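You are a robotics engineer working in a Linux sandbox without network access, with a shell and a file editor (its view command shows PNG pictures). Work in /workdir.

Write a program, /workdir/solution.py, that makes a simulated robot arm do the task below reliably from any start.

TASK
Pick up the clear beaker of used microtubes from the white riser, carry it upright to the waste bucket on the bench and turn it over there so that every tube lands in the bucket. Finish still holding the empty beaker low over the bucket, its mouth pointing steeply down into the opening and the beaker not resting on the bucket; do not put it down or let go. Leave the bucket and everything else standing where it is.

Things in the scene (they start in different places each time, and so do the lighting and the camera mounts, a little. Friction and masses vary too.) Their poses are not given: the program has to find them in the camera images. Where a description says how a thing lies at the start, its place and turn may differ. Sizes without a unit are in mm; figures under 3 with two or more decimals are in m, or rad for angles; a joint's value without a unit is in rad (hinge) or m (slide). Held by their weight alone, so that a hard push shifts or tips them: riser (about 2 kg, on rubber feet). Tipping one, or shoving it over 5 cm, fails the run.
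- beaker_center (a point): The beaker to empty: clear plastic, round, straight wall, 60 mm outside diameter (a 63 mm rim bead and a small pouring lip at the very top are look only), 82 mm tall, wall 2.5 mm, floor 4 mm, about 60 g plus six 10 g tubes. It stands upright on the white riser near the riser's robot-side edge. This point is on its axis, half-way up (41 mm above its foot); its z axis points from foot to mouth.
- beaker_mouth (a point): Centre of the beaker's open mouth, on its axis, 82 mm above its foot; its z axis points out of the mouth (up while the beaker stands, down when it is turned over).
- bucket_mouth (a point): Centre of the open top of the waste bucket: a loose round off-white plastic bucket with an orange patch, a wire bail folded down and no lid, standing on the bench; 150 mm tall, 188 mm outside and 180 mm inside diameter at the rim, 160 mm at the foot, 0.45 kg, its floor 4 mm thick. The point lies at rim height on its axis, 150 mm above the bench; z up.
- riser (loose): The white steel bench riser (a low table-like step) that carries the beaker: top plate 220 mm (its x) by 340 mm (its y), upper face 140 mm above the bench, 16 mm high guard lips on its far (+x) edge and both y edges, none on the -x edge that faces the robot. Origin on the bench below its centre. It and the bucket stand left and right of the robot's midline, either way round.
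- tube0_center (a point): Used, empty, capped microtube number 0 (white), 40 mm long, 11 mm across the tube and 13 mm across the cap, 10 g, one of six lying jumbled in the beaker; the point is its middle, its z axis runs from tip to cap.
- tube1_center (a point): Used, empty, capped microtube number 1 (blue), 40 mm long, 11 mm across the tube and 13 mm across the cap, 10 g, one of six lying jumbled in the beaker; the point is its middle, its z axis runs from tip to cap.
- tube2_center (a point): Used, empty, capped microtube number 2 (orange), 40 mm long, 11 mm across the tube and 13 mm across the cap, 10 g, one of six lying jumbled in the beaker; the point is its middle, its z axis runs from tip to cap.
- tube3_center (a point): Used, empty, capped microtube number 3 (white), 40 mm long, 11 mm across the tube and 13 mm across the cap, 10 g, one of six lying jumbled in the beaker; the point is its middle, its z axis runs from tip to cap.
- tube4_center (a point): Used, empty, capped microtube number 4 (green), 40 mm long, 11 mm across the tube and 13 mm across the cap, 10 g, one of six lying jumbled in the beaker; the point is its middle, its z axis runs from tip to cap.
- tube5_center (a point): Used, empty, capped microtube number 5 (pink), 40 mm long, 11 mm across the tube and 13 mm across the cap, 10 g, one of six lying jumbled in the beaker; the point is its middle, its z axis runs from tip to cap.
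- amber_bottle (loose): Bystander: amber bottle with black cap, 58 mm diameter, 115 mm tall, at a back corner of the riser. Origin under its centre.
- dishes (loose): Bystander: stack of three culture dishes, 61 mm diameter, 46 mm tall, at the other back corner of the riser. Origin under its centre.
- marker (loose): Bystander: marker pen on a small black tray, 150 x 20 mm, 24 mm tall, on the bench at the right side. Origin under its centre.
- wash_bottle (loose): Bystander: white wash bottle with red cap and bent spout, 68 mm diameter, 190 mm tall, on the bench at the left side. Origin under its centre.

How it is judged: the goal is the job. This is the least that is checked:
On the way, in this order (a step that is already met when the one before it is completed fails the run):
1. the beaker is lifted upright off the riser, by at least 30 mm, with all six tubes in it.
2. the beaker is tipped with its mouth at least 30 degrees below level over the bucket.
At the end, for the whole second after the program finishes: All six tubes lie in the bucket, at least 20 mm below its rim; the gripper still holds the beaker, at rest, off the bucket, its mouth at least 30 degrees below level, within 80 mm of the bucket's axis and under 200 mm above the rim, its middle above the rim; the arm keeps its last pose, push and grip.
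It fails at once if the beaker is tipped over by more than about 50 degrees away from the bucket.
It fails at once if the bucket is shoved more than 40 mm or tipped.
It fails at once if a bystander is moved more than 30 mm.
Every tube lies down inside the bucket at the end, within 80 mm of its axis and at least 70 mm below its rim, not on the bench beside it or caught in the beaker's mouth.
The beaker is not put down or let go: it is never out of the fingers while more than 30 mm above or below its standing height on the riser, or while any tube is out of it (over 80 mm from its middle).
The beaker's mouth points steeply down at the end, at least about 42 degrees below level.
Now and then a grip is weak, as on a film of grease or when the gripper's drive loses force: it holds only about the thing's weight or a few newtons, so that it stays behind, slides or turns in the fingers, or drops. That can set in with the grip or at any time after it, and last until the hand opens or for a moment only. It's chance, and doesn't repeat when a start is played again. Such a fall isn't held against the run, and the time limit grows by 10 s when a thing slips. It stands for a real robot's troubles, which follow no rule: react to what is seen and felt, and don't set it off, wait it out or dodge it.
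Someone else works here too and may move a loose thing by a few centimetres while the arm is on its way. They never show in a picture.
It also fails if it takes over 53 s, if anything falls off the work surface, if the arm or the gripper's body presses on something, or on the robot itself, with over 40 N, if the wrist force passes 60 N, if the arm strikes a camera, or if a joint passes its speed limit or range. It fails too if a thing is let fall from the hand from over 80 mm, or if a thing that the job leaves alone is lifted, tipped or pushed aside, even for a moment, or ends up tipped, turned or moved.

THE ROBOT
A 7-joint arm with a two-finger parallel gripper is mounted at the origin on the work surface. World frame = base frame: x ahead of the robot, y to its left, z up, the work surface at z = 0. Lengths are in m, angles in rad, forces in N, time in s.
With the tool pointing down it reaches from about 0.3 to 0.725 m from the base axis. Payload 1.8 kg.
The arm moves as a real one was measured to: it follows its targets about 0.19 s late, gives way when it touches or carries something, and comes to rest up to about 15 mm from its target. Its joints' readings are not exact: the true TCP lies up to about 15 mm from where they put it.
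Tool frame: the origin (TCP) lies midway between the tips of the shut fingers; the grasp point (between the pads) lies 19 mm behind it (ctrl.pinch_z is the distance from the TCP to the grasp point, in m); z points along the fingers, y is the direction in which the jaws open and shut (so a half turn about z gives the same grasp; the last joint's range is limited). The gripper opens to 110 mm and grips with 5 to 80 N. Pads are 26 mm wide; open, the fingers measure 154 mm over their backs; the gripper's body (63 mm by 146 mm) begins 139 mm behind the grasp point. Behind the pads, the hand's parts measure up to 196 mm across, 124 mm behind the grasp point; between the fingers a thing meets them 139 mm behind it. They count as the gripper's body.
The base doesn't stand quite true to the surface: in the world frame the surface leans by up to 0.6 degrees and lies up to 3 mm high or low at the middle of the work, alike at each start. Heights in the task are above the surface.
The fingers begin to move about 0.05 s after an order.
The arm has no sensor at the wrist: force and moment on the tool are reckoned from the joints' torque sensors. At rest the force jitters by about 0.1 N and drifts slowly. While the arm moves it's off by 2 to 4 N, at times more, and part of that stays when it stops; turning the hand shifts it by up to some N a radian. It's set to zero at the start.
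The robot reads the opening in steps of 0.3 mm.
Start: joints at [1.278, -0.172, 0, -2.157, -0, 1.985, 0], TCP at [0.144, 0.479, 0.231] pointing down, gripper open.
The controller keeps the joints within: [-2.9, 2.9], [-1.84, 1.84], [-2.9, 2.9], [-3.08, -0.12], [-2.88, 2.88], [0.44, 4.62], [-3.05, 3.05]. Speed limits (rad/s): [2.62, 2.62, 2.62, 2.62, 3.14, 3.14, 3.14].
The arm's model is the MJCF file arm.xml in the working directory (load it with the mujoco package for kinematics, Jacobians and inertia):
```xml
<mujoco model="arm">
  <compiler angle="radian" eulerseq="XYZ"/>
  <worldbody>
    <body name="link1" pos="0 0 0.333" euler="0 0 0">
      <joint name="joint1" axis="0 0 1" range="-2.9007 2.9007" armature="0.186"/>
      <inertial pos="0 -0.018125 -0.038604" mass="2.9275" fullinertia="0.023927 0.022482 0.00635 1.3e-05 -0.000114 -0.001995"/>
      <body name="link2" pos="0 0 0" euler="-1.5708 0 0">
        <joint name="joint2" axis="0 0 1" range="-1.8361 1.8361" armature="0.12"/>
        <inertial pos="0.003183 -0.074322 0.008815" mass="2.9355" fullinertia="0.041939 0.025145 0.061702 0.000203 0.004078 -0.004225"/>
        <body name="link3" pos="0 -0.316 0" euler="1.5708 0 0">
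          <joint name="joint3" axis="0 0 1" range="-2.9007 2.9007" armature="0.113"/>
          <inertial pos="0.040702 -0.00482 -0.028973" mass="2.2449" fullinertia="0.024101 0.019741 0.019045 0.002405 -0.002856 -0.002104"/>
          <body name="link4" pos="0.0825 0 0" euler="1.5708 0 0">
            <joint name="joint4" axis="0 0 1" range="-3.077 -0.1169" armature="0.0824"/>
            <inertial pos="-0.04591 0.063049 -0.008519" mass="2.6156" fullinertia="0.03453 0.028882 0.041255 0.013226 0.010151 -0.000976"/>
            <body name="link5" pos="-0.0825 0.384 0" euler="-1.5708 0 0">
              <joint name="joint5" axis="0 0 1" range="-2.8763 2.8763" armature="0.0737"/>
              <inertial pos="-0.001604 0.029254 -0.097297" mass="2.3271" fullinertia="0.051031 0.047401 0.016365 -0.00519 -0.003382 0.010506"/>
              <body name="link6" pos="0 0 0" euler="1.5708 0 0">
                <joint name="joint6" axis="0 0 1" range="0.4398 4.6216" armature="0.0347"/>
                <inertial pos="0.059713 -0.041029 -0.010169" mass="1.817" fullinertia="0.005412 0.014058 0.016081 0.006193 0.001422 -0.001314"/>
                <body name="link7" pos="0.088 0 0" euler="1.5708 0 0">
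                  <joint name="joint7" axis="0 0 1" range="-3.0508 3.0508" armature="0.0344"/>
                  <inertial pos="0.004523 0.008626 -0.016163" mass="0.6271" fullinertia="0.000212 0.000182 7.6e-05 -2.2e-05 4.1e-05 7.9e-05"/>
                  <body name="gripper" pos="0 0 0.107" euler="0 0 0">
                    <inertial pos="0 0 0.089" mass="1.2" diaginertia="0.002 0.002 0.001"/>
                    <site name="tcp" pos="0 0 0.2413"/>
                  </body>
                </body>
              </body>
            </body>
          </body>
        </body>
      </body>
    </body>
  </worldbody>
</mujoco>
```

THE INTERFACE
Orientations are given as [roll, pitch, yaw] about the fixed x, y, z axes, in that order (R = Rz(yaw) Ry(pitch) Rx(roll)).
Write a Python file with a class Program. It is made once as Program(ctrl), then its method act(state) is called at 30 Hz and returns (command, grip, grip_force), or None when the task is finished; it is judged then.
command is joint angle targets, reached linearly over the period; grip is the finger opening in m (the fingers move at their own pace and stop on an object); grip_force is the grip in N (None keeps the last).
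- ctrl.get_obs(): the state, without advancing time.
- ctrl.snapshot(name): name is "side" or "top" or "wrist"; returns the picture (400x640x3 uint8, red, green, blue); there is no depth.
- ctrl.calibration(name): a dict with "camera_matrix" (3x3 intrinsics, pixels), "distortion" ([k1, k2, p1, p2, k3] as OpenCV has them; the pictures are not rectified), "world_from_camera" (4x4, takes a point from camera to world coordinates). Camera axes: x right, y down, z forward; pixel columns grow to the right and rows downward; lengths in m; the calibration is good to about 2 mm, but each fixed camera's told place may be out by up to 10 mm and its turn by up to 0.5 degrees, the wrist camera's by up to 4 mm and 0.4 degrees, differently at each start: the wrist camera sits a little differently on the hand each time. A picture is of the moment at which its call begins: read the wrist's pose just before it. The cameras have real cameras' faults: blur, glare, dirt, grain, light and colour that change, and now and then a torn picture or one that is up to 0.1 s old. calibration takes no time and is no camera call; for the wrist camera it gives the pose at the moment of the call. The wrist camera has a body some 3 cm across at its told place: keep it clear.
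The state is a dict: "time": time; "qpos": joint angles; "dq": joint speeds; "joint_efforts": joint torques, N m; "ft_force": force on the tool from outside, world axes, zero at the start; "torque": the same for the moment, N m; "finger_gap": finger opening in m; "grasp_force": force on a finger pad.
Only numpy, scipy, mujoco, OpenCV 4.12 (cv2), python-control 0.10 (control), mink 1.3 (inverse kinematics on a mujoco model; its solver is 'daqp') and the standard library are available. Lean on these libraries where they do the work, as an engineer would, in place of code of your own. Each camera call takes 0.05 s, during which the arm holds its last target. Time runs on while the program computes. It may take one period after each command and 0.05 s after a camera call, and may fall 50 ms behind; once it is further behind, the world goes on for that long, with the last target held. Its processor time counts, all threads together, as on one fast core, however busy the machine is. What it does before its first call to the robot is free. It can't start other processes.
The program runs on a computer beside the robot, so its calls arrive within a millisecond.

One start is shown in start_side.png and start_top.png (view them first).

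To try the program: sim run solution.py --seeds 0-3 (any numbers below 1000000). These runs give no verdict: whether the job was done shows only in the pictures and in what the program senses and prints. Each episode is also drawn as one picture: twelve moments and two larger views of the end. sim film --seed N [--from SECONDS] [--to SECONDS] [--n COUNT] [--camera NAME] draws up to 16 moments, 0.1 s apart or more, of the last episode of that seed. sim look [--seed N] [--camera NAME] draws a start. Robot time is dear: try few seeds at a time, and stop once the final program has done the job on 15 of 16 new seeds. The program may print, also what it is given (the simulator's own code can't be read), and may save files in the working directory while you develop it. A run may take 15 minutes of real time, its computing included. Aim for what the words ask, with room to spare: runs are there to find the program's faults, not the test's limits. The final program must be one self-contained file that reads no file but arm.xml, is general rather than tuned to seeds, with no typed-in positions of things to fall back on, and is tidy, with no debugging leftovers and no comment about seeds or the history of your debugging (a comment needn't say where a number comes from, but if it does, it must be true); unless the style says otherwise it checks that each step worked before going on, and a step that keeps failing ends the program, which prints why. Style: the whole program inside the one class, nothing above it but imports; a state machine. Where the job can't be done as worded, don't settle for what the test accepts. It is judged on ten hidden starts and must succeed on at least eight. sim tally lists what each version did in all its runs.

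View /workdir/start_side.png

View /workdir/start_top.png

```bash
cd /workdir; ls -la; sim --help; nproc; python -V
```

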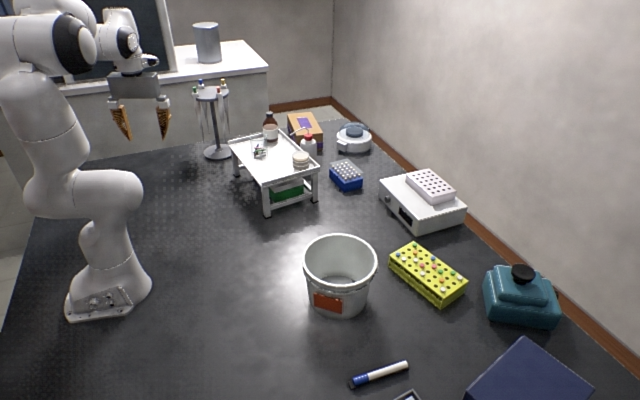

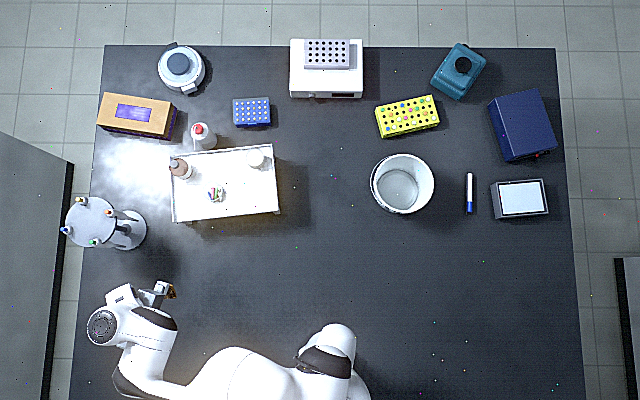

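```text
total 800
drwxr-xr-x  3 agent agent   4096 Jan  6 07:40 .
drwxr-xr-x 23 root  root    4096 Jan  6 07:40 ..
-rw-r--r--  1 agent agent   2519 Jan  1  1970 arm.xml
drwxr-xr-x  2 agent agent   4096 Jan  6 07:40 pics
-rw-r--r--  1 agent agent 322437 Jan  1  1970 start_side.png
-rw-r--r--  1 agent agent 477242 Jan  1  1970 start_top.png
usage: sim [-h] {run,look,film,tally} ...

positional arguments:
  {run,look,film,tally}

options:
  -h, --help            show this help message and exit
4
Python 3.13.15
```

```bash
cd /workdir; sim run --help; sim look --help; sim film --help; ls pics; python -c "import matplotlib; print('mpl')"; python -c "import PIL; print('pil')"
mkdir -p dev; cat > dev/probe.py <<'E'
import numpy as np, cv2, pickle, time, os
class Program:
    def __init__(s, ctrl):
        s.c=ctrl
        print([a for a in dir(ctrl) if not a.startswith('_')], ctrl.pinch_z)
        s.n=0
    def act(s, st):
        d={}
        for n in ['side','top','wrist']:
            d[n]=(s.c.calibration(n),[s.c.snapshot(n) for _ in range(3)])
        d['st']=st
        k=len([f for f in os.listdir('dev') if f.startswith('p_')])
        print(k,st); 
        if k==0:
            for n in ['side','top','wrist']: print(n,d[n][0])
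        pickle.dump(d,open('dev/p_%d_%d.pkl'%(k,int(time.time()*1000)%100000),'wb'))
        return None
E
sim run dev/probe.py --seeds 0-3; ls dev pics
```

```text
usage: sim run [-h] [--seeds SEEDS] [--film] program

positional arguments:
  program

options:
  -h, --help     show this help message and exit
  --seeds SEEDS
  --film
usage: sim look [-h] [--seed SEED] [--camera CAMERA]

options:
  -h, --help       show this help message and exit
  --seed SEED
  --camera CAMERA
usage: sim film [-h] [--seed SEED] [--from START] [--to STOP] [--n N]
                [--camera CAMERA]

options:
  -h, --help       show this help message and exit
  --seed SEED
  --from START
  --to STOP
  --n N
  --camera CAMERA
mpl
pil
seed 0: ran (1.75 s)
  peaks (forces smoothed over 0.04 s; joint_speed as a share of its limit): {'wrist_N': 0.05, 'joint_speed': 0.0}
  printed:
    ['Unreachable', 'calibration', 'get_obs', 'pinch_z', 'snapshot'] 0.0189
    2 {'time': 0.0, 'qpos': array([ 1.27799783e+00, -1.70555955e-01, -2.52832493e-06, -2.15668284e+00,
           -8.70666051e-08,  1.98493409e+00,  4.27075847e-06]), 'dq': array([-0.00242251, -0.00089128, -0.00196502, -0.00013541,  0.00087936,
            0.00396623,  0.00042036]), 'joint_efforts': array([ 6.89596689e-02, -2.73290612e+01, -8.35102963e-02,  2.51835164e+01,
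            7.72030319e-01,  2.64781147e+00,  1.03938259e-02]), 'ft_force': array([0., 0., 0.]), 'torque': array([-0.00227828, -0.00147368, -0.00342689]), 'grasp_force': 0.0, 'finger_gap': 0.1105}
seed 1: ran (1.75 s)
  peaks (forces smoothed over 0.04 s; joint_speed as a share of its limit): {'wrist_N': 0.05, 'joint_speed': 0.0}
  printed:
    ['Unreachable', 'calibration', 'get_obs', 'pinch_z', 'snapshot'] 0.0189
    3 {'time': 0.0, 'qpos': array([ 1.27800051e+00, -1.70553499e-01, -6.26589675e-06, -2.15668551e+00,
            6.70015386e-07,  1.98494118e+00, -1.02656170e-06]), 'dq': array([-2.08543342e-03, -3.52145947e-05,  2.43283139e-03,  1.85873232e-03,
            1.16871318e-03,  2.21652662e-03,  1.08076439e-03]), 'joint_efforts': array([ 6.97827786e-02, -2.73229365e+01, -8.05659213e-02,  2.51908072e+01,
            7.77486139e-01,  2.65016379e+00,  1.02979293e-02]), 'ft_force': array([0., 0., 0.]), 'torque': array([ 0.00338169, -0.00773716,  0.00228912]), 'grasp_force': 0.0, 'finger_gap': 0.1105}
seed 2: ran (1.75 s)
  peaks (forces smoothed over 0.04 s; joint_speed as a share of its limit): {'wrist_N': 0.05, 'joint_speed': 0.0}
  printed:
    ['Unreachable', 'calibration', 'get_obs', 'pinch_z', 'snapshot'] 0.0189
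    1 {'time': 0.0, 'qpos': array([ 1.27800412e+00, -1.70553408e-01, -4.54219521e-06, -2.15668309e+00,
           -2.24581780e-06,  1.98494333e+00,  7.59533138e-07]), 'dq': array([ 0.00131953,  0.00088449,  0.00132543, -0.00181591,  0.00088416,
            0.00104036,  0.00036822]), 'joint_efforts': array([ 6.88491767e-02, -2.73285583e+01, -8.97197958e-02,  2.51834496e+01,
            7.73708251e-01,  2.64822714e+00,  3.76897569e-03]), 'ft_force': array([0., 0., 0.]), 'torque': array([ 0.00085167,  0.00444321, -0.00241994]), 'grasp_force': 0.0, 'finger_gap': 0.1105}
seed 3: ran (1.75 s)
  peaks (forces smoothed over 0.04 s; joint_speed as a share of its limit): {'wrist_N': 0.05, 'joint_speed': 0.0}
  printed:
    ['Unreachable', 'calibration', 'get_obs', 'pinch_z', 'snapshot'] 0.0189
    0 {'time': 0.0, 'qpos': array([ 1.27800152e+00, -1.70553890e-01, -7.21901602e-06, -2.15668340e+00,
            4.27708216e-06,  1.98493977e+00,  1.60463005e-06]), 'dq': array([ 1.16295339e-04,  1.33943383e-03, -5.10872154e-04, -1.27920441e-03,
           -2.32621909e-04, -9.35727617e-04,  6.76169981e-05]), 'joint_efforts': array([ 7.50673613e-02, -2.73259428e+01, -8.65221483e-02,  2.51778562e+01,
            7.73549019e-01,  2.65178208e+00,  1.15761840e-02]), 'ft_force': array([0., 0., 0.]), 'torque': array([-0.00225066, -0.00312883, -0.00478453]), 'grasp_force': 0.0, 'finger_gap': 0.1105}
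    side {'camera_matrix': array([[391.42,   0.  , 319.06],
           [  0.  , 390.97, 198.53],
           [  0.  ,   0.  ,   1.  ]]), 'distortion': array([-0.05472,  0.0615 ,  0.0004 ,  0.00075, -0.02051]), 'world_from_camera': array([[ 0.92483154, -0.20415814,  0.32094561,  0.19656455],
           [-0.38007936, -0.52936227,  0.7584954 , -0.89142946],
           [ 0.01504349, -0.82346527, -0.56716721,  0.82525971],
           [ 0.        ,  0.        ,  0.        ,  1.        ]])}
    top {'camera_matrix': array([[489.59,   0.  , 316.41],
           [  0.  , 489.59, 177.19],
           [  0.  ,   0.  ,   1.  ]]), 'distortion': array([0., 0., 0., 0., 0.]), 'world_from_camera': array([[ 0.07082006, -0.97597342,  0.20605924,  0.23768359],
           [-0.99744835, -0.07115705,  0.00578456,  0.02245503],
           [ 0.00901699, -0.20594312, -0.97852242,  1.7099665 ],
           [ 0.        ,  0.        ,  0.        ,  1.        ]])}
    wrist {'camera_matrix': array([[224.26666667,   0.        , 330.83333333],
           [  0.        , 240.        , 217.56666667],
           [  0.        ,   0.        ,   1.        ]]), 'distortion': array([0., 0., 0., 0., 0.]), 'world_from_camera': array([[ 9.57287019e-01, -2.79898097e-01, -7.25163337e-02,
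             1.72202503e-01],
           [-2.89139348e-01, -9.26668351e-01, -2.40175362e-01,
             5.57629558e-01],
           [ 2.60352107e-05,  2.50884081e-01, -9.68017137e-01,
             4.51864145e-01],
           [ 0.00000000e+00,  0.00000000e+00,  0.00000000e+00,
             1.00000000e+00]])}
4 run
dev:
p_0_50998.pkl
p_1_51255.pkl
p_2_51467.pkl
p_3_51514.pkl
probe.py

pics:
```

```bash
cd /workdir; cat > dev/v.py <<'E'
import pickle,glob,cv2,numpy as np
np.set_printoptions(precision=3,suppress=True)
rows=[]
for f in sorted(glob.glob('dev/p_*.pkl')):
    d=pickle.load(open(f,'rb'))
    rows.append(np.hstack([d[n][1][0] for n in ['side','top','wrist']]))
    for n in ['side','top','wrist']: print(n,d[n][0]['world_from_camera'][:3].ravel(), d[n][0]['camera_matrix'][:2].ravel())
cv2.imwrite('dev/a.png',np.vstack(rows)[:,:,::-1])
E
python dev/v.py; sim look --seed 5 --camera wrist; sim look --seed 5
```

View /workdir/dev/a.png

```text
side [ 0.925 -0.204  0.321  0.197 -0.38  -0.529  0.758 -0.891  0.015 -0.823
 -0.567  0.825] [391.42   0.   319.06   0.   390.97 198.53]
top [ 0.071 -0.976  0.206  0.238 -0.997 -0.071  0.006  0.022  0.009 -0.206
 -0.979  1.71 ] [489.59   0.   316.41   0.   489.59 177.19]
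wrist [ 0.957 -0.28  -0.073  0.172 -0.289 -0.927 -0.24   0.558  0.     0.251
 -0.968  0.452] [224.267   0.    330.833   0.    240.    217.567]
side [ 0.924 -0.212  0.318  0.214 -0.382 -0.545  0.746 -0.899  0.015 -0.811
 -0.585  0.86 ] [391.42   0.   319.06   0.   390.97 198.53]
top [-0.068 -0.971  0.23   0.225 -0.998  0.066 -0.016  0.039 -0.    -0.231
 -0.973  1.71 ] [489.59   0.   316.41   0.   489.59 177.19]
wrist [ 0.957 -0.28  -0.073  0.172 -0.289 -0.927 -0.24   0.558  0.     0.251
 -0.968  0.452] [224.267   0.    330.833   0.    240.    217.567]
side [ 0.931 -0.199  0.305  0.217 -0.364 -0.525  0.769 -0.919  0.007 -0.828
 -0.561  0.823] [391.42   0.   319.06   0.   390.97 198.53]
top [-0.022 -0.974  0.225  0.233 -1.     0.023 -0.001  0.012 -0.004 -0.225
 -0.974  1.682] [489.59   0.   316.41   0.   489.59 177.19]
wrist [ 0.957 -0.28  -0.073  0.172 -0.289 -0.927 -0.24   0.558  0.     0.251
 -0.968  0.452] [224.267   0.    330.833   0.    240.    217.567]
side [ 0.923 -0.236  0.304  0.217 -0.384 -0.522  0.761 -0.905 -0.021 -0.819
 -0.573  0.838] [391.42   0.   319.06   0.   390.97 198.53]
top [-0.033 -0.972  0.231  0.21  -0.999  0.036  0.006  0.024 -0.014 -0.23
 -0.973  1.7  ] [489.59   0.   316.41   0.   489.59 177.19]
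wrist [ 0.957 -0.28  -0.073  0.172 -0.289 -0.927 -0.24   0.558  0.     0.251
 -0.968  0.452] [224.267   0.    330.833   0.    240.    217.567]
picture: /workdir/pics/look_1.png
picture: /workdir/pics/look_2.png
```

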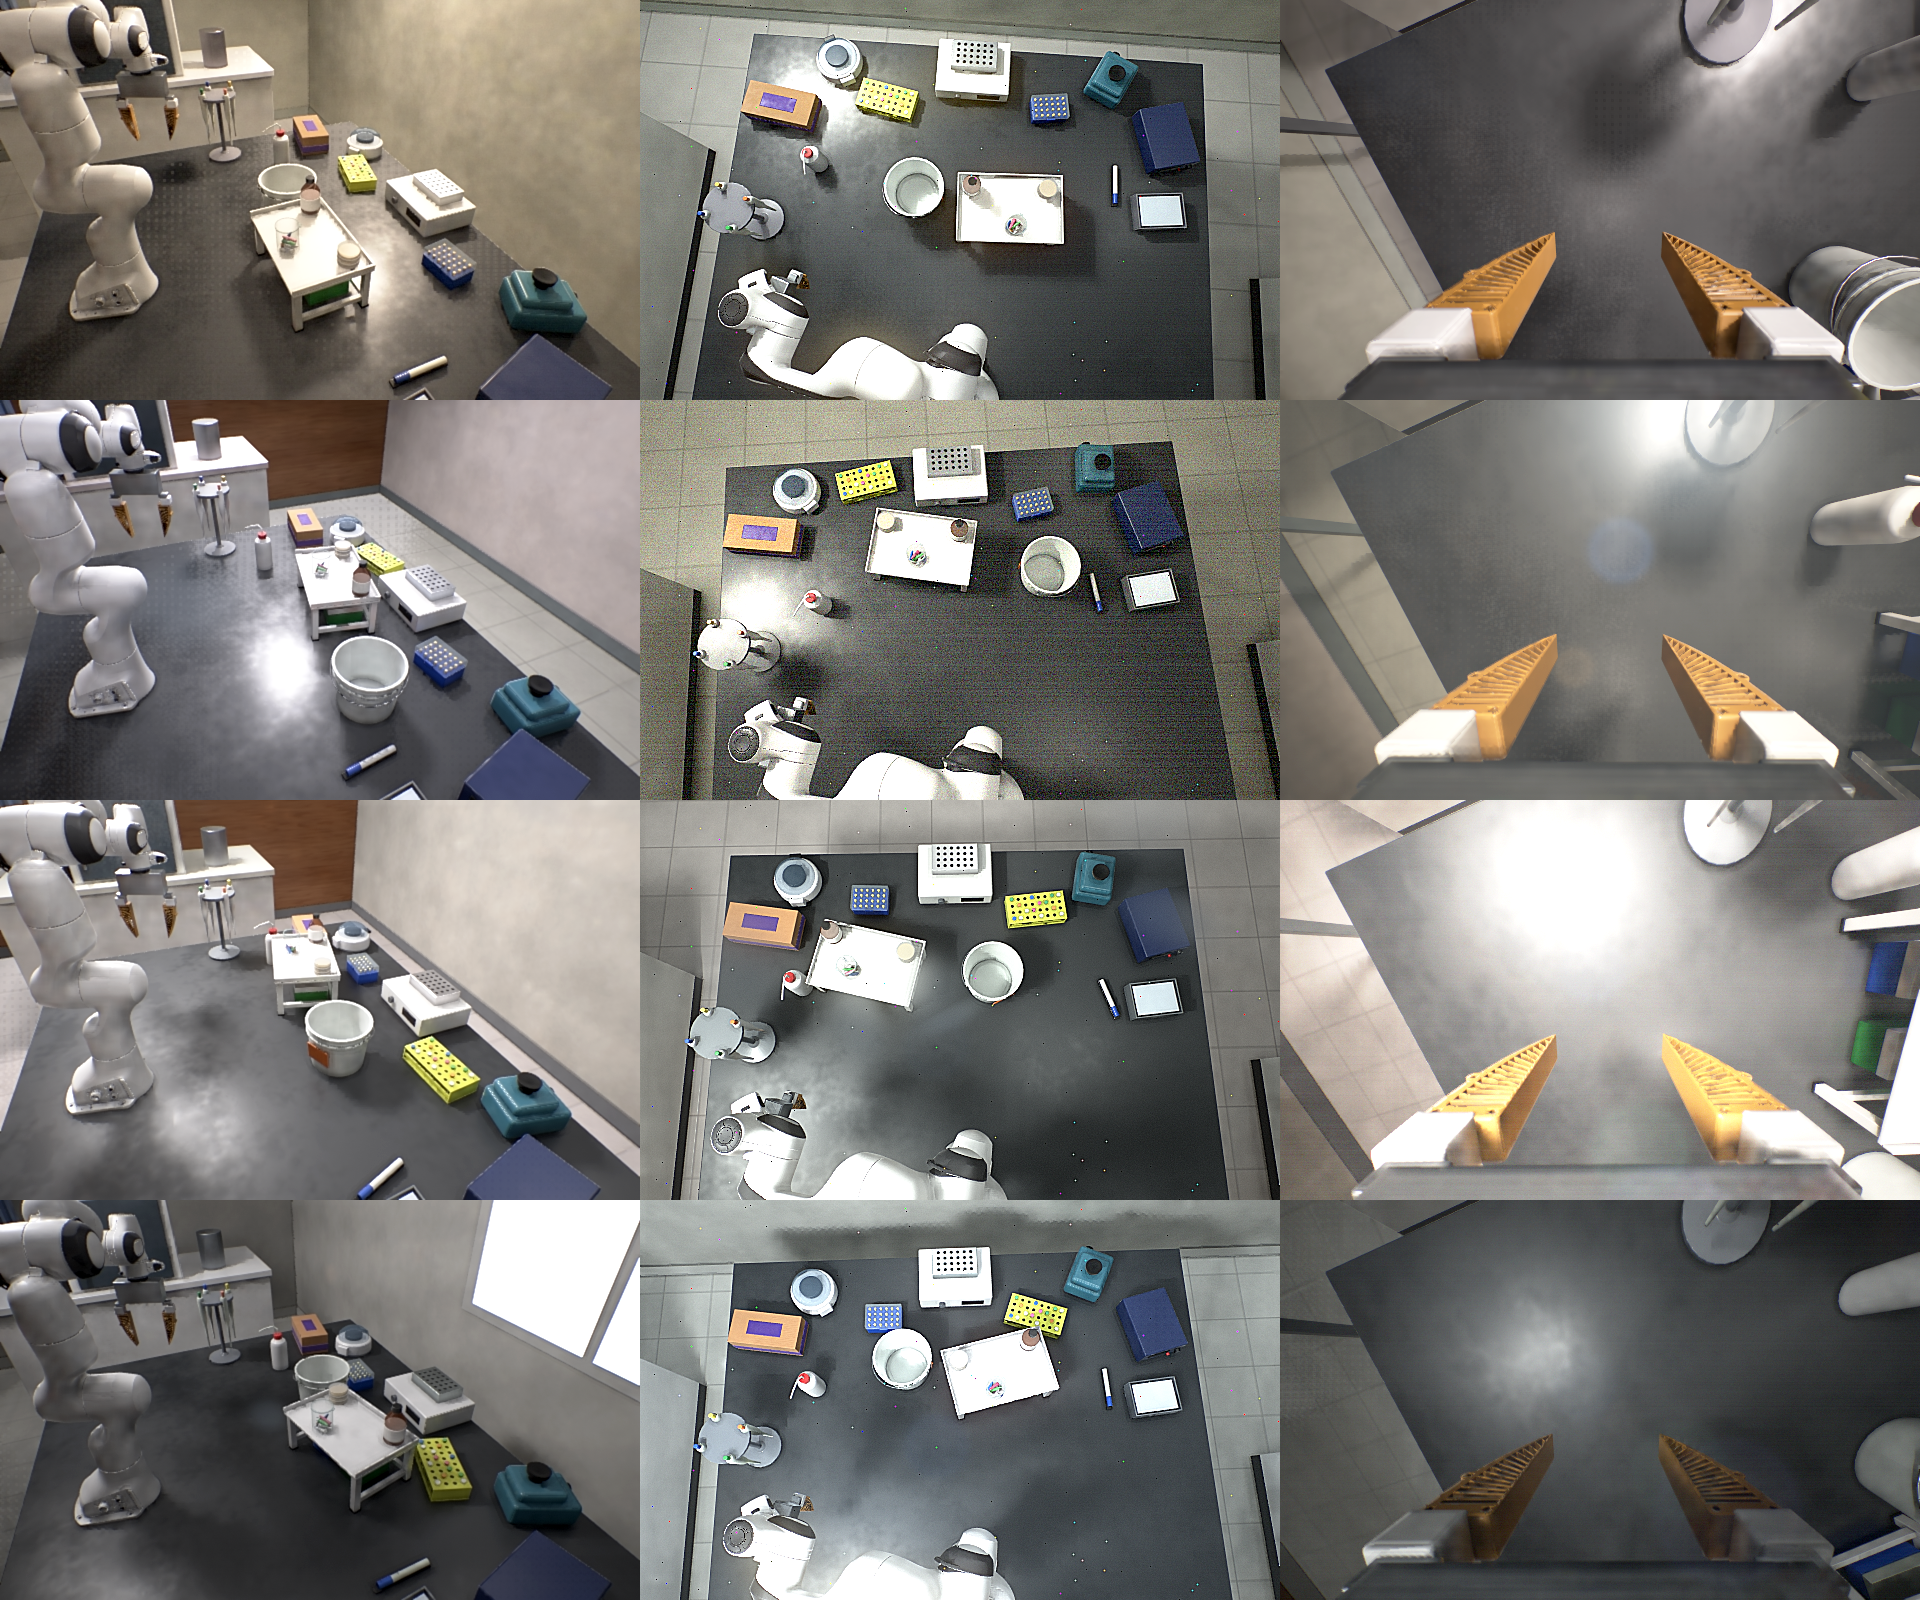

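```bash
cd /workdir; cat > dev/probe.py <<'E'
import numpy as np, cv2, pickle, time, os
class Program:
    def __init__(s, ctrl):
        s.c=ctrl
    def act(s, st):
        d={}
        for n in ['side','top']:
            d[n]=(s.c.calibration(n),[s.c.snapshot(n) for _ in range(3)])
        k=int(abs(d['top'][0]['world_from_camera'][0,3])*1e6)
        print(k)
        pickle.dump(d,open('dev/p_x%d.pkl'%k,'wb'))
        return None
E
sim run dev/probe.py --seeds 4-19 | grep -v peaks | tr -d '\n'
cat > dev/v.py <<'E'
import pickle,glob,cv2,numpy as np
def plan(img,cal,z,x0=0.25,x1=0.9,y=0.65,res=0.0025):
    X,Y=np.meshgrid(np.arange(x1,x0,-res),np.arange(y,-y,-res),indexing='ij')
    P=np.stack([X,Y,np.full_like(X,z)],-1);T=cal['world_from_camera']
    C=(P-T[:3,3])@T[:3,:3];K=cal['camera_matrix']
    return cv2.remap(img,(C[...,0]/C[...,2]*K[0,0]+K[0,2]).astype('f4'),(C[...,1]/C[...,2]*K[1,1]+K[1,2]).astype('f4'),cv2.INTER_LINEAR)
ims=[]
for f in sorted(glob.glob('dev/p_*.pkl')):
    d=pickle.load(open(f,'rb'))
    im=plan(np.median(d['top'][1],0).astype('u1'),d['top'][0],0.15)
    for x in [.4,.5,.6,.7]: cv2.line(im,(250,int((.9-x)/.0025)),(270,int((.9-x)/.0025)),(255,0,0))
    ims.append(im)
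cv2.imwrite('dev/a.png',np.vstack([np.hstack(ims[i:i+4]) for i in range(0,20,4)])[:,:,::-1])
E
python dev/v.py
```

View /workdir/dev/a.png

```text
seed 4: ran (1.6 s)  printed:    212086seed 5: ran (1.6 s)  printed:    222275seed 6: ran (1.6 s)  printed:    247656seed 7: ran (1.6 s)  printed:    206053seed 8: ran (1.6 s)  printed:    244158seed 9: ran (1.6 s)  printed:    225168seed 10: ran (1.6 s)  printed:    249366seed 11: ran (1.6 s)  printed:    217033seed 12: ran (1.6 s)  printed:    229793seed 13: ran (1.6 s)  printed:    246489seed 14: ran (1.6 s)  printed:    242861seed 15: ran (1.6 s)  printed:    221879seed 16: ran (1.6 s)  printed:    220253seed 17: ran (1.6 s)  printed:    248032seed 18: ran (1.6 s)  printed:    234050seed 19: ran (1.6 s)  printed:    24785916 run
```

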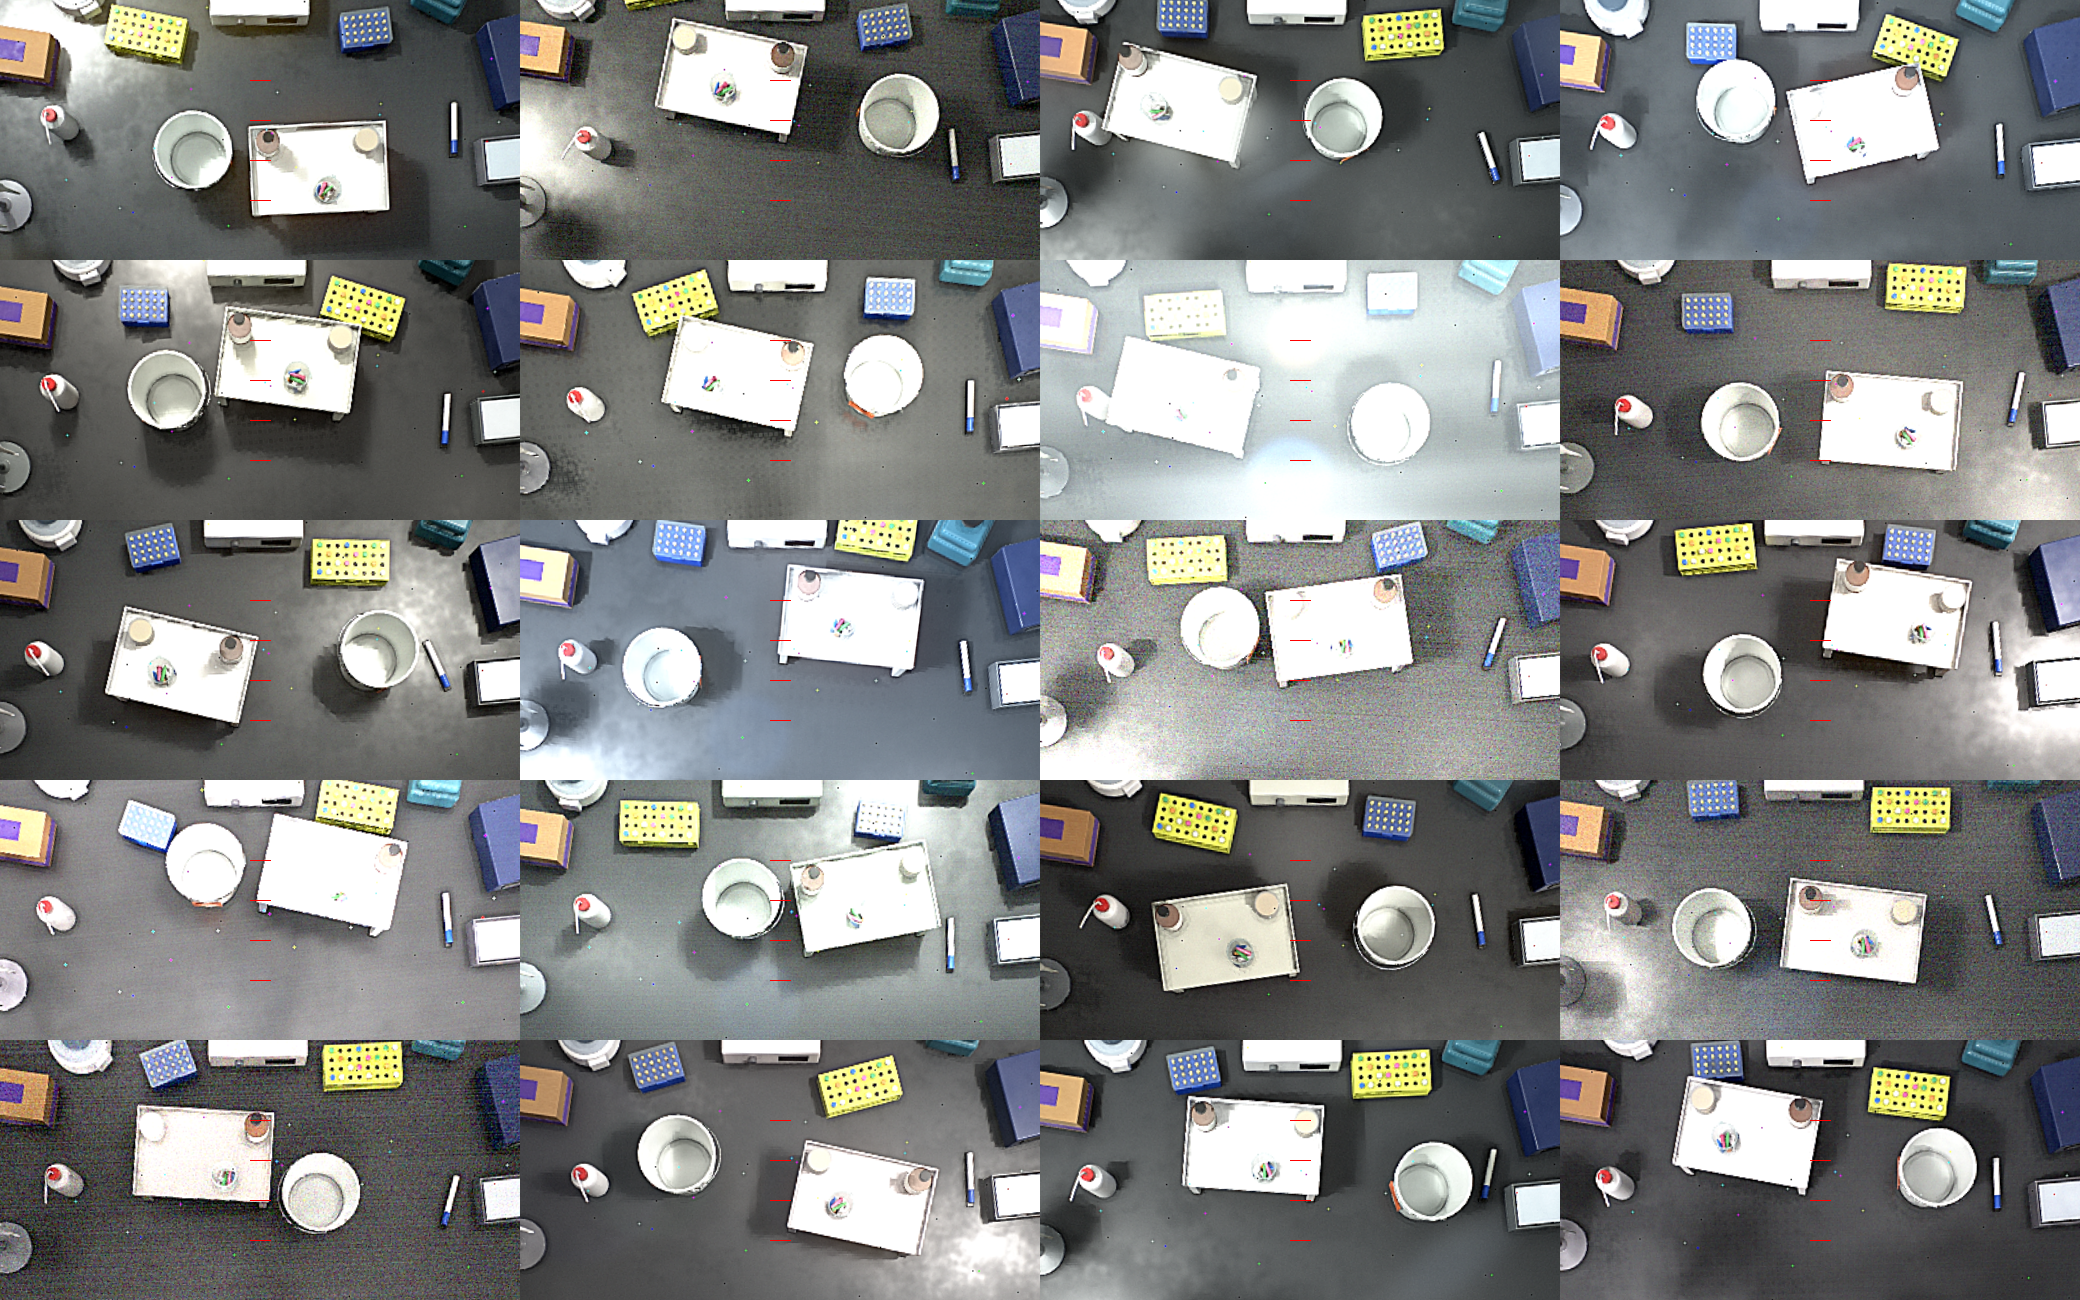

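```bash
cd /workdir; cat > dev/kin.py <<'E'
import mujoco,numpy as np
from scipy.optimize import least_squares
from scipy.spatial.transform import Rotation as Ro
np.set_printoptions(precision=2,suppress=True,linewidth=200)
m=mujoco.MjModel.from_xml_path('arm.xml');d=mujoco.MjData(m)
def fk(q):
    d.qpos[:]=q;mujoco.mj_kinematics(m,d);R=d.site_xmat[0].reshape(3,3).copy()
    return d.site_xpos[0]-0.0189*R[:,2],R
q0=np.array([1.278,-0.172,0,-2.157,0,1.985,0]);print(fk(q0))
def ori(yaw,pitch,roll=0):
    return Ro.from_euler('ZYZ',[yaw,np.pi/2+pitch,np.pi+roll]).as_matrix()
print(ori(1.278,np.pi/2))
lo,hi=m.jnt_range.T
def ik(p,R,q):
    def f(q):
        P,Q=fk(q)
        return np.r_[100*(P-p),30*Ro.from_matrix(Q@R.T).as_rotvec(),0.1*q[2],0.1*(np.abs((q-(lo+hi)/2)/((hi-lo)/2))**6)[:6]*3]
    r=least_squares(f,q,bounds=(lo,hi));return r.x,np.linalg.norm(r.fun[:6])
if __name__=='__main__':
  for name,z,pit,pts in [('grasp',.185,20,[(.41,.08),(.42,.17),(.45,.3),(.55,.08),(.55,.3),(.68,.08),(.68,.35)]),('pour',.235,8,[(.48,.12),(.5,.3),(.6,.12),(.6,.3),(.7,.12),(.7,.3)])]:
    for x,y in pts:
      for yaw in [-45,-30,-15,0,15]:
        q,e=ik(np.array([x,y,z]),ori(np.radians(yaw),np.radians(pit)),np.array([.9,.3,0,-2.5,0.5,3.8,0]))
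        fk(q);print(name,x,y,yaw,q,round(e,2),'wrist',d.xpos[5],'elbow',d.xpos[4])
E
python dev/kin.py
```

```bash
cd /workdir; cat > dev/v2.py <<'E'
import pickle,glob,cv2,numpy as np
fs=sorted(glob.glob('dev/p_*.pkl'))
rows=[]
for i in [6,10,12,5]:
    d=pickle.load(open(fs[i],'rb'))
    rows.append(np.hstack([d['top'][1][0],d['top'][1][2],d['side'][1][0]]))
cv2.imwrite('dev/b.png',np.vstack(rows)[:,:,::-1])
E
python dev/v2.py
```

View /workdir/dev/b.png

```text
(array([0.14, 0.48, 0.25]), array([[ 0.29,  0.96, -0.  ],
       [ 0.96, -0.29,  0.  ],
       [-0.  , -0.  , -1.  ]]))
[[ 0.29  0.96  0.  ]
 [ 0.96 -0.29  0.  ]
 [ 0.    0.   -1.  ]]
grasp 0.41 0.08 -45 [ 1.65  0.58 -0.58 -2.41  2.12  4.19 -0.37] 0.0 wrist [0.19 0.34 0.22] elbow [0.03 0.23 0.56]
grasp 0.41 0.08 -30 [ 1.81  0.46 -0.61 -2.75  1.8   4.11 -0.07] 0.0 wrist [0.12 0.25 0.22] elbow [-0.    0.21  0.59]
grasp 0.41 0.08 -15 [ 1.52  0.32 -0.37 -3.07  1.31  4.3   0.27] 0.02 wrist [0.08 0.14 0.22] elbow [0.04 0.17 0.61]
grasp 0.41 0.08 0 [ 0.58  0.37  0.29 -3.08  0.94  4.62  0.15] 4.55 wrist [0.09 0.13 0.21] elbow [0.14 0.12 0.6 ]
grasp 0.41 0.08 15 [-0.14  0.37 -0.22 -3.08 -0.73  4.62 -0.1 ] 6.81 wrist [ 0.14 -0.06  0.21] elbow [ 0.18 -0.04  0.6 ]
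grasp 0.42 0.17 -45 [ 1.64  0.73 -0.57 -2.07  2.29  4.28 -0.6 ] 0.0 wrist [0.22 0.44 0.23] elbow [0.03 0.26 0.52]
grasp 0.42 0.17 -30 [ 1.78  0.58 -0.57 -2.42  2.    4.15 -0.34] 0.0 wrist [0.14 0.36 0.22] elbow [-0.    0.23  0.56]
grasp 0.42 0.17 -15 [ 1.86  0.44 -0.57 -2.77  1.59  4.13  0.01] 0.0 wrist [0.09 0.26 0.21] elbow [-0.01  0.2   0.59]
grasp 0.42 0.17 0 [ 1.47  0.32 -0.35 -3.06  1.04  4.37  0.26] 0.02 wrist [0.08 0.15 0.22] elbow [0.05 0.17 0.61]
grasp 0.42 0.17 15 [ 0.46  0.34  0.31 -3.08  0.55  4.62  0.03] 3.4 wrist [0.11 0.12 0.21] elbow [0.15 0.1  0.61]
grasp 0.45 0.3 -45 [ 1.53  1.04 -0.58 -1.38  2.49  4.49 -0.94] 0.01 wrist [0.27 0.58 0.25] elbow [0.06 0.31 0.43]
grasp 0.45 0.3 -30 [ 1.68  0.82 -0.54 -1.83  2.22  4.26 -0.72] 0.0 wrist [0.19 0.52 0.24] elbow [0.01 0.28 0.5 ]
grasp 0.45 0.3 -15 [ 1.78  0.64 -0.52 -2.25  1.84  4.11 -0.41] 0.0 wrist [0.13 0.42 0.22] elbow [-0.01  0.25  0.54]
grasp 0.45 0.3 0 [ 1.77  0.48 -0.51 -2.63  1.33  4.12 -0.03] 0.0 wrist [0.11 0.3  0.22] elbow [-0.    0.21  0.58]
grasp 0.45 0.3 15 [ 1.55  0.38 -0.49 -2.89  0.74  4.3   0.2 ] 0.0 wrist [0.13 0.2  0.22] elbow [0.04 0.18 0.6 ]
grasp 0.55 0.08 -45 [ 1.29  0.72 -0.54 -2.07  1.98  4.13 -0.55] 0.0 wrist [0.35 0.35 0.23] elbow [0.11 0.24 0.52]
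grasp 0.55 0.08 -30 [ 1.32  0.54 -0.52 -2.48  1.49  4.08 -0.17] 0.0 wrist [0.26 0.26 0.22] elbow [0.09 0.21 0.57]
grasp 0.55 0.08 -15 [ 1.18  0.42 -0.52 -2.79  0.91  4.21  0.14] 0.0 wrist [0.22 0.16 0.22] elbow [0.11 0.16 0.59]
grasp 0.55 0.08 0 [ 0.82  0.36 -0.48 -2.93  0.3   4.41  0.2 ] 0.01 wrist [0.21 0.06 0.22] elbow [0.15 0.11 0.6 ]
grasp 0.55 0.08 15 [-0.45  0.36  0.43 -2.93 -0.24  4.43 -0.18] 0.01 wrist [0.22 0.01 0.22] elbow [ 0.18 -0.05  0.6 ]
grasp 0.55 0.3 -45 [ 1.25  1.22 -0.54 -0.94  2.45  4.54 -1.13] 0.02 wrist [0.38 0.58 0.26] elbow [0.14 0.29 0.37]
grasp 0.55 0.3 -30 [ 1.43  0.91 -0.49 -1.61  2.14  4.22 -0.83] 0.0 wrist [0.3  0.52 0.24] elbow [0.08 0.29 0.47]
grasp 0.55 0.3 -15 [ 1.49  0.69 -0.45 -2.09  1.67  4.06 -0.45] 0.0 wrist [0.23 0.42 0.22] elbow [0.06 0.25 0.53]
grasp 0.55 0.3 0 [ 1.41  0.52 -0.42 -2.48  1.08  4.09 -0.07] 0.0 wrist [0.21 0.31 0.22] elbow [0.07 0.21 0.57]
grasp 0.55 0.3 15 [ 1.16  0.42 -0.4  -2.69  0.49  4.24  0.12] 0.0 wrist [0.22 0.2  0.22] elbow [0.11 0.17 0.59]
grasp 0.68 0.08 -45 [ 0.95  0.92 -0.43 -1.55  1.99  4.14 -0.84] 0.0 wrist [0.49 0.36 0.24] elbow [0.2  0.22 0.46]
grasp 0.68 0.08 -30 [ 0.94  0.68 -0.36 -2.06  1.43  4.03 -0.4 ] 0.0 wrist [0.41 0.28 0.22] elbow [0.18 0.19 0.53]
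grasp 0.68 0.08 -15 [ 0.78  0.53 -0.31 -2.41  0.81  4.09 -0.06] 0.0 wrist [0.35 0.17 0.22] elbow [0.18 0.14 0.57]
grasp 0.68 0.08 0 [ 0.4   0.45 -0.17 -2.55  0.24  4.2   0.04] 0.0 wrist [0.34 0.08 0.22] elbow [0.2  0.07 0.58]
grasp 0.68 0.08 15 [-0.22  0.46  0.2  -2.54 -0.29  4.19 -0.04] 0.0 wrist [ 0.35 -0.    0.22] elbow [ 0.21 -0.03  0.58]
grasp 0.68 0.35 -45 [ 0.83  1.37  0.28 -0.53  1.62  4.62 -1.22] 6.67 wrist [0.44 0.57 0.28] elbow [0.2  0.26 0.32]
grasp 0.68 0.35 -30 [ 0.86  1.37  0.22 -0.53  1.65  4.51 -1.3 ] 1.16 wrist [0.44 0.57 0.28] elbow [0.2  0.26 0.32]
grasp 0.68 0.35 -15 [ 1.14  0.94 -0.31 -1.46  1.76  4.05 -0.85] 0.0 wrist [0.38 0.5  0.24] elbow [0.15 0.26 0.46]
grasp 0.68 0.35 0 [ 1.03  0.7  -0.21 -1.98  1.1   3.99 -0.37] 0.0 wrist [0.34 0.38 0.22] elbow [0.15 0.22 0.52]
grasp 0.68 0.35 15 [ 0.78  0.58 -0.13 -2.24  0.47  4.04 -0.09] 0.0 wrist [0.35 0.27 0.22] elbow [0.18 0.16 0.55]
pour 0.48 0.12 -45 [ 1.68  0.87 -0.76 -2.1   2.19  4.22 -0.57] 0.0 wrist [0.28 0.39 0.21] elbow [0.03 0.28 0.49]
pour 0.48 0.12 -30 [ 1.84  0.74 -0.78 -2.49  1.82  4.1  -0.19] 0.0 wrist [0.2 0.3 0.2] elbow [-0.01  0.26  0.53]
pour 0.48 0.12 -15 [ 1.89  0.66 -0.82 -2.86  1.29  4.16  0.3 ] 0.0 wrist [0.15 0.18 0.2 ] elbow [-0.02  0.24  0.55]
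pour 0.48 0.12 0 [ 1.69  0.7  -0.92 -3.08  0.66  4.48  0.66] 0.02 wrist [0.14 0.07 0.21] elbow [0.04 0.25 0.54]
pour 0.48 0.12 15 [-1.35  1.84  1.26 -3.08 -0.18  4.62 -1.83] 1.73 wrist [0.16 0.11 0.29] elbow [ 0.14 -0.27  0.23]
pour 0.5 0.3 -45 [ 1.51  1.24 -0.77 -1.16  2.5   4.55 -1.07] 0.01 wrist [0.32 0.59 0.24] elbow [0.08 0.31 0.38]
pour 0.5 0.3 -30 [ 1.72  1.   -0.72 -1.72  2.21  4.26 -0.76] 0.0 wrist [0.24 0.52 0.22] elbow [0.01 0.3  0.45]
pour 0.5 0.3 -15 [ 1.85  0.82 -0.71 -2.18  1.79  4.11 -0.35] 0.0 wrist [0.18 0.42 0.2 ] elbow [-0.02  0.28  0.5 ]
pour 0.5 0.3 0 [ 1.92  0.71 -0.78 -2.58  1.22  4.12  0.15] 0.0 wrist [0.16 0.29 0.19] elbow [-0.03  0.25  0.54]
pour 0.5 0.3 15 [ 1.95  0.81 -1.03 -2.84  0.57  4.27  0.66] 0.0 wrist [0.19 0.16 0.21] elbow [-0.03  0.27  0.52]
pour 0.6 0.12 -45 [ 1.35  0.98 -0.7  -1.74  2.1   4.2  -0.71] 0.0 wrist [0.4  0.4  0.22] elbow [0.12 0.28 0.46]
pour 0.6 0.12 -30 [ 1.47  0.81 -0.71 -2.22  1.62  4.07 -0.25] 0.0 wrist [0.32 0.31 0.2 ] elbow [0.08 0.27 0.51]
pour 0.6 0.12 -15 [ 1.54  0.74 -0.84 -2.6   1.    4.11  0.28] 0.0 wrist [0.27 0.18 0.2 ] elbow [0.07 0.25 0.53]
pour 0.6 0.12 0 [ 1.61  1.04 -1.19 -2.8   0.31  4.28  0.95] 0.0 wrist [0.27 0.05 0.23] elbow [0.07 0.29 0.47]
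pour 0.6 0.12 15 [-1.12  1.27  1.29 -2.78 -0.09  4.49 -1.21] 0.01 wrist [0.26 0.11 0.25] elbow [ 0.21 -0.24  0.41]
pour 0.6 0.3 -45 [ 1.18  1.48 -0.86 -0.55  2.59  4.62 -1.32] 1.1 wrist [0.42 0.58 0.26] elbow [0.18 0.27 0.31]
pour 0.6 0.3 -30 [ 1.44  1.09 -0.66 -1.44  2.13  4.24 -0.87] 0.0 wrist [0.34 0.53 0.22] elbow [0.09 0.3  0.42]
pour 0.6 0.3 -15 [ 1.56  0.86 -0.64 -1.99  1.62  4.08 -0.38] 0.0 wrist [0.28 0.42 0.2 ] elbow [0.05 0.28 0.49]
pour 0.6 0.3 0 [ 1.58  0.74 -0.71 -2.4   0.99  4.11  0.13] 0.0 wrist [0.26 0.29 0.19] elbow [0.05 0.26 0.53]
pour 0.6 0.3 15 [ 1.64  0.87 -1.02 -2.6   0.35  4.26  0.67] 0.0 wrist [0.29 0.16 0.21] elbow [0.05 0.27 0.5 ]
pour 0.7 0.12 -45 [ 1.05  1.14 -0.61 -1.26  2.1   4.24 -0.94] 0.0 wrist [0.51 0.41 0.23] elbow [0.2  0.25 0.4 ]
pour 0.7 0.12 -30 [ 1.16  0.89 -0.58 -1.89  1.55  4.07 -0.41] 0.0 wrist [0.43 0.32 0.2 ] elbow [0.16 0.25 0.48]
pour 0.7 0.12 -15 [ 1.14  0.74 -0.64 -2.29  0.91  4.12  0.09] 0.0 wrist [0.37 0.2  0.19] elbow [0.15 0.22 0.52]
pour 0.7 0.12 0 [ 1.06  0.73 -0.79 -2.46  0.32  4.28  0.44] 0.0 wrist [0.36 0.08 0.2 ] elbow [0.18 0.19 0.53]
pour 0.7 0.12 15 [-0.48  0.64  0.61 -2.46 -0.18  4.37 -0.32] 0.0 wrist [0.37 0.06 0.2 ] elbow [ 0.24 -0.07  0.55]
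pour 0.7 0.3 -45 [ 0.85  1.39  0.05 -0.53  1.65  4.62 -1.22] 5.14 wrist [0.47 0.54 0.26] elbow [0.21 0.25 0.31]
pour 0.7 0.3 -30 [ 1.1   1.29 -0.53 -0.85  2.09  4.31 -1.13] 0.0 wrist [0.45 0.53 0.24] elbow [0.18 0.27 0.35]
pour 0.7 0.3 -15 [ 1.24  0.94 -0.5  -1.69  1.52  4.06 -0.51] 0.0 wrist [0.39 0.43 0.2 ] elbow [0.13 0.27 0.46]
pour 0.7 0.3 0 [ 1.18  0.76 -0.5  -2.12  0.86  4.11 -0.02] 0.0 wrist [0.36 0.3  0.19] elbow [0.14 0.23 0.51]
pour 0.7 0.3 15 [ 0.92  0.67 -0.44 -2.28  0.28  4.26  0.19] 0.0 wrist [0.38 0.2  0.2 ] elbow [0.18 0.18 0.54]
```

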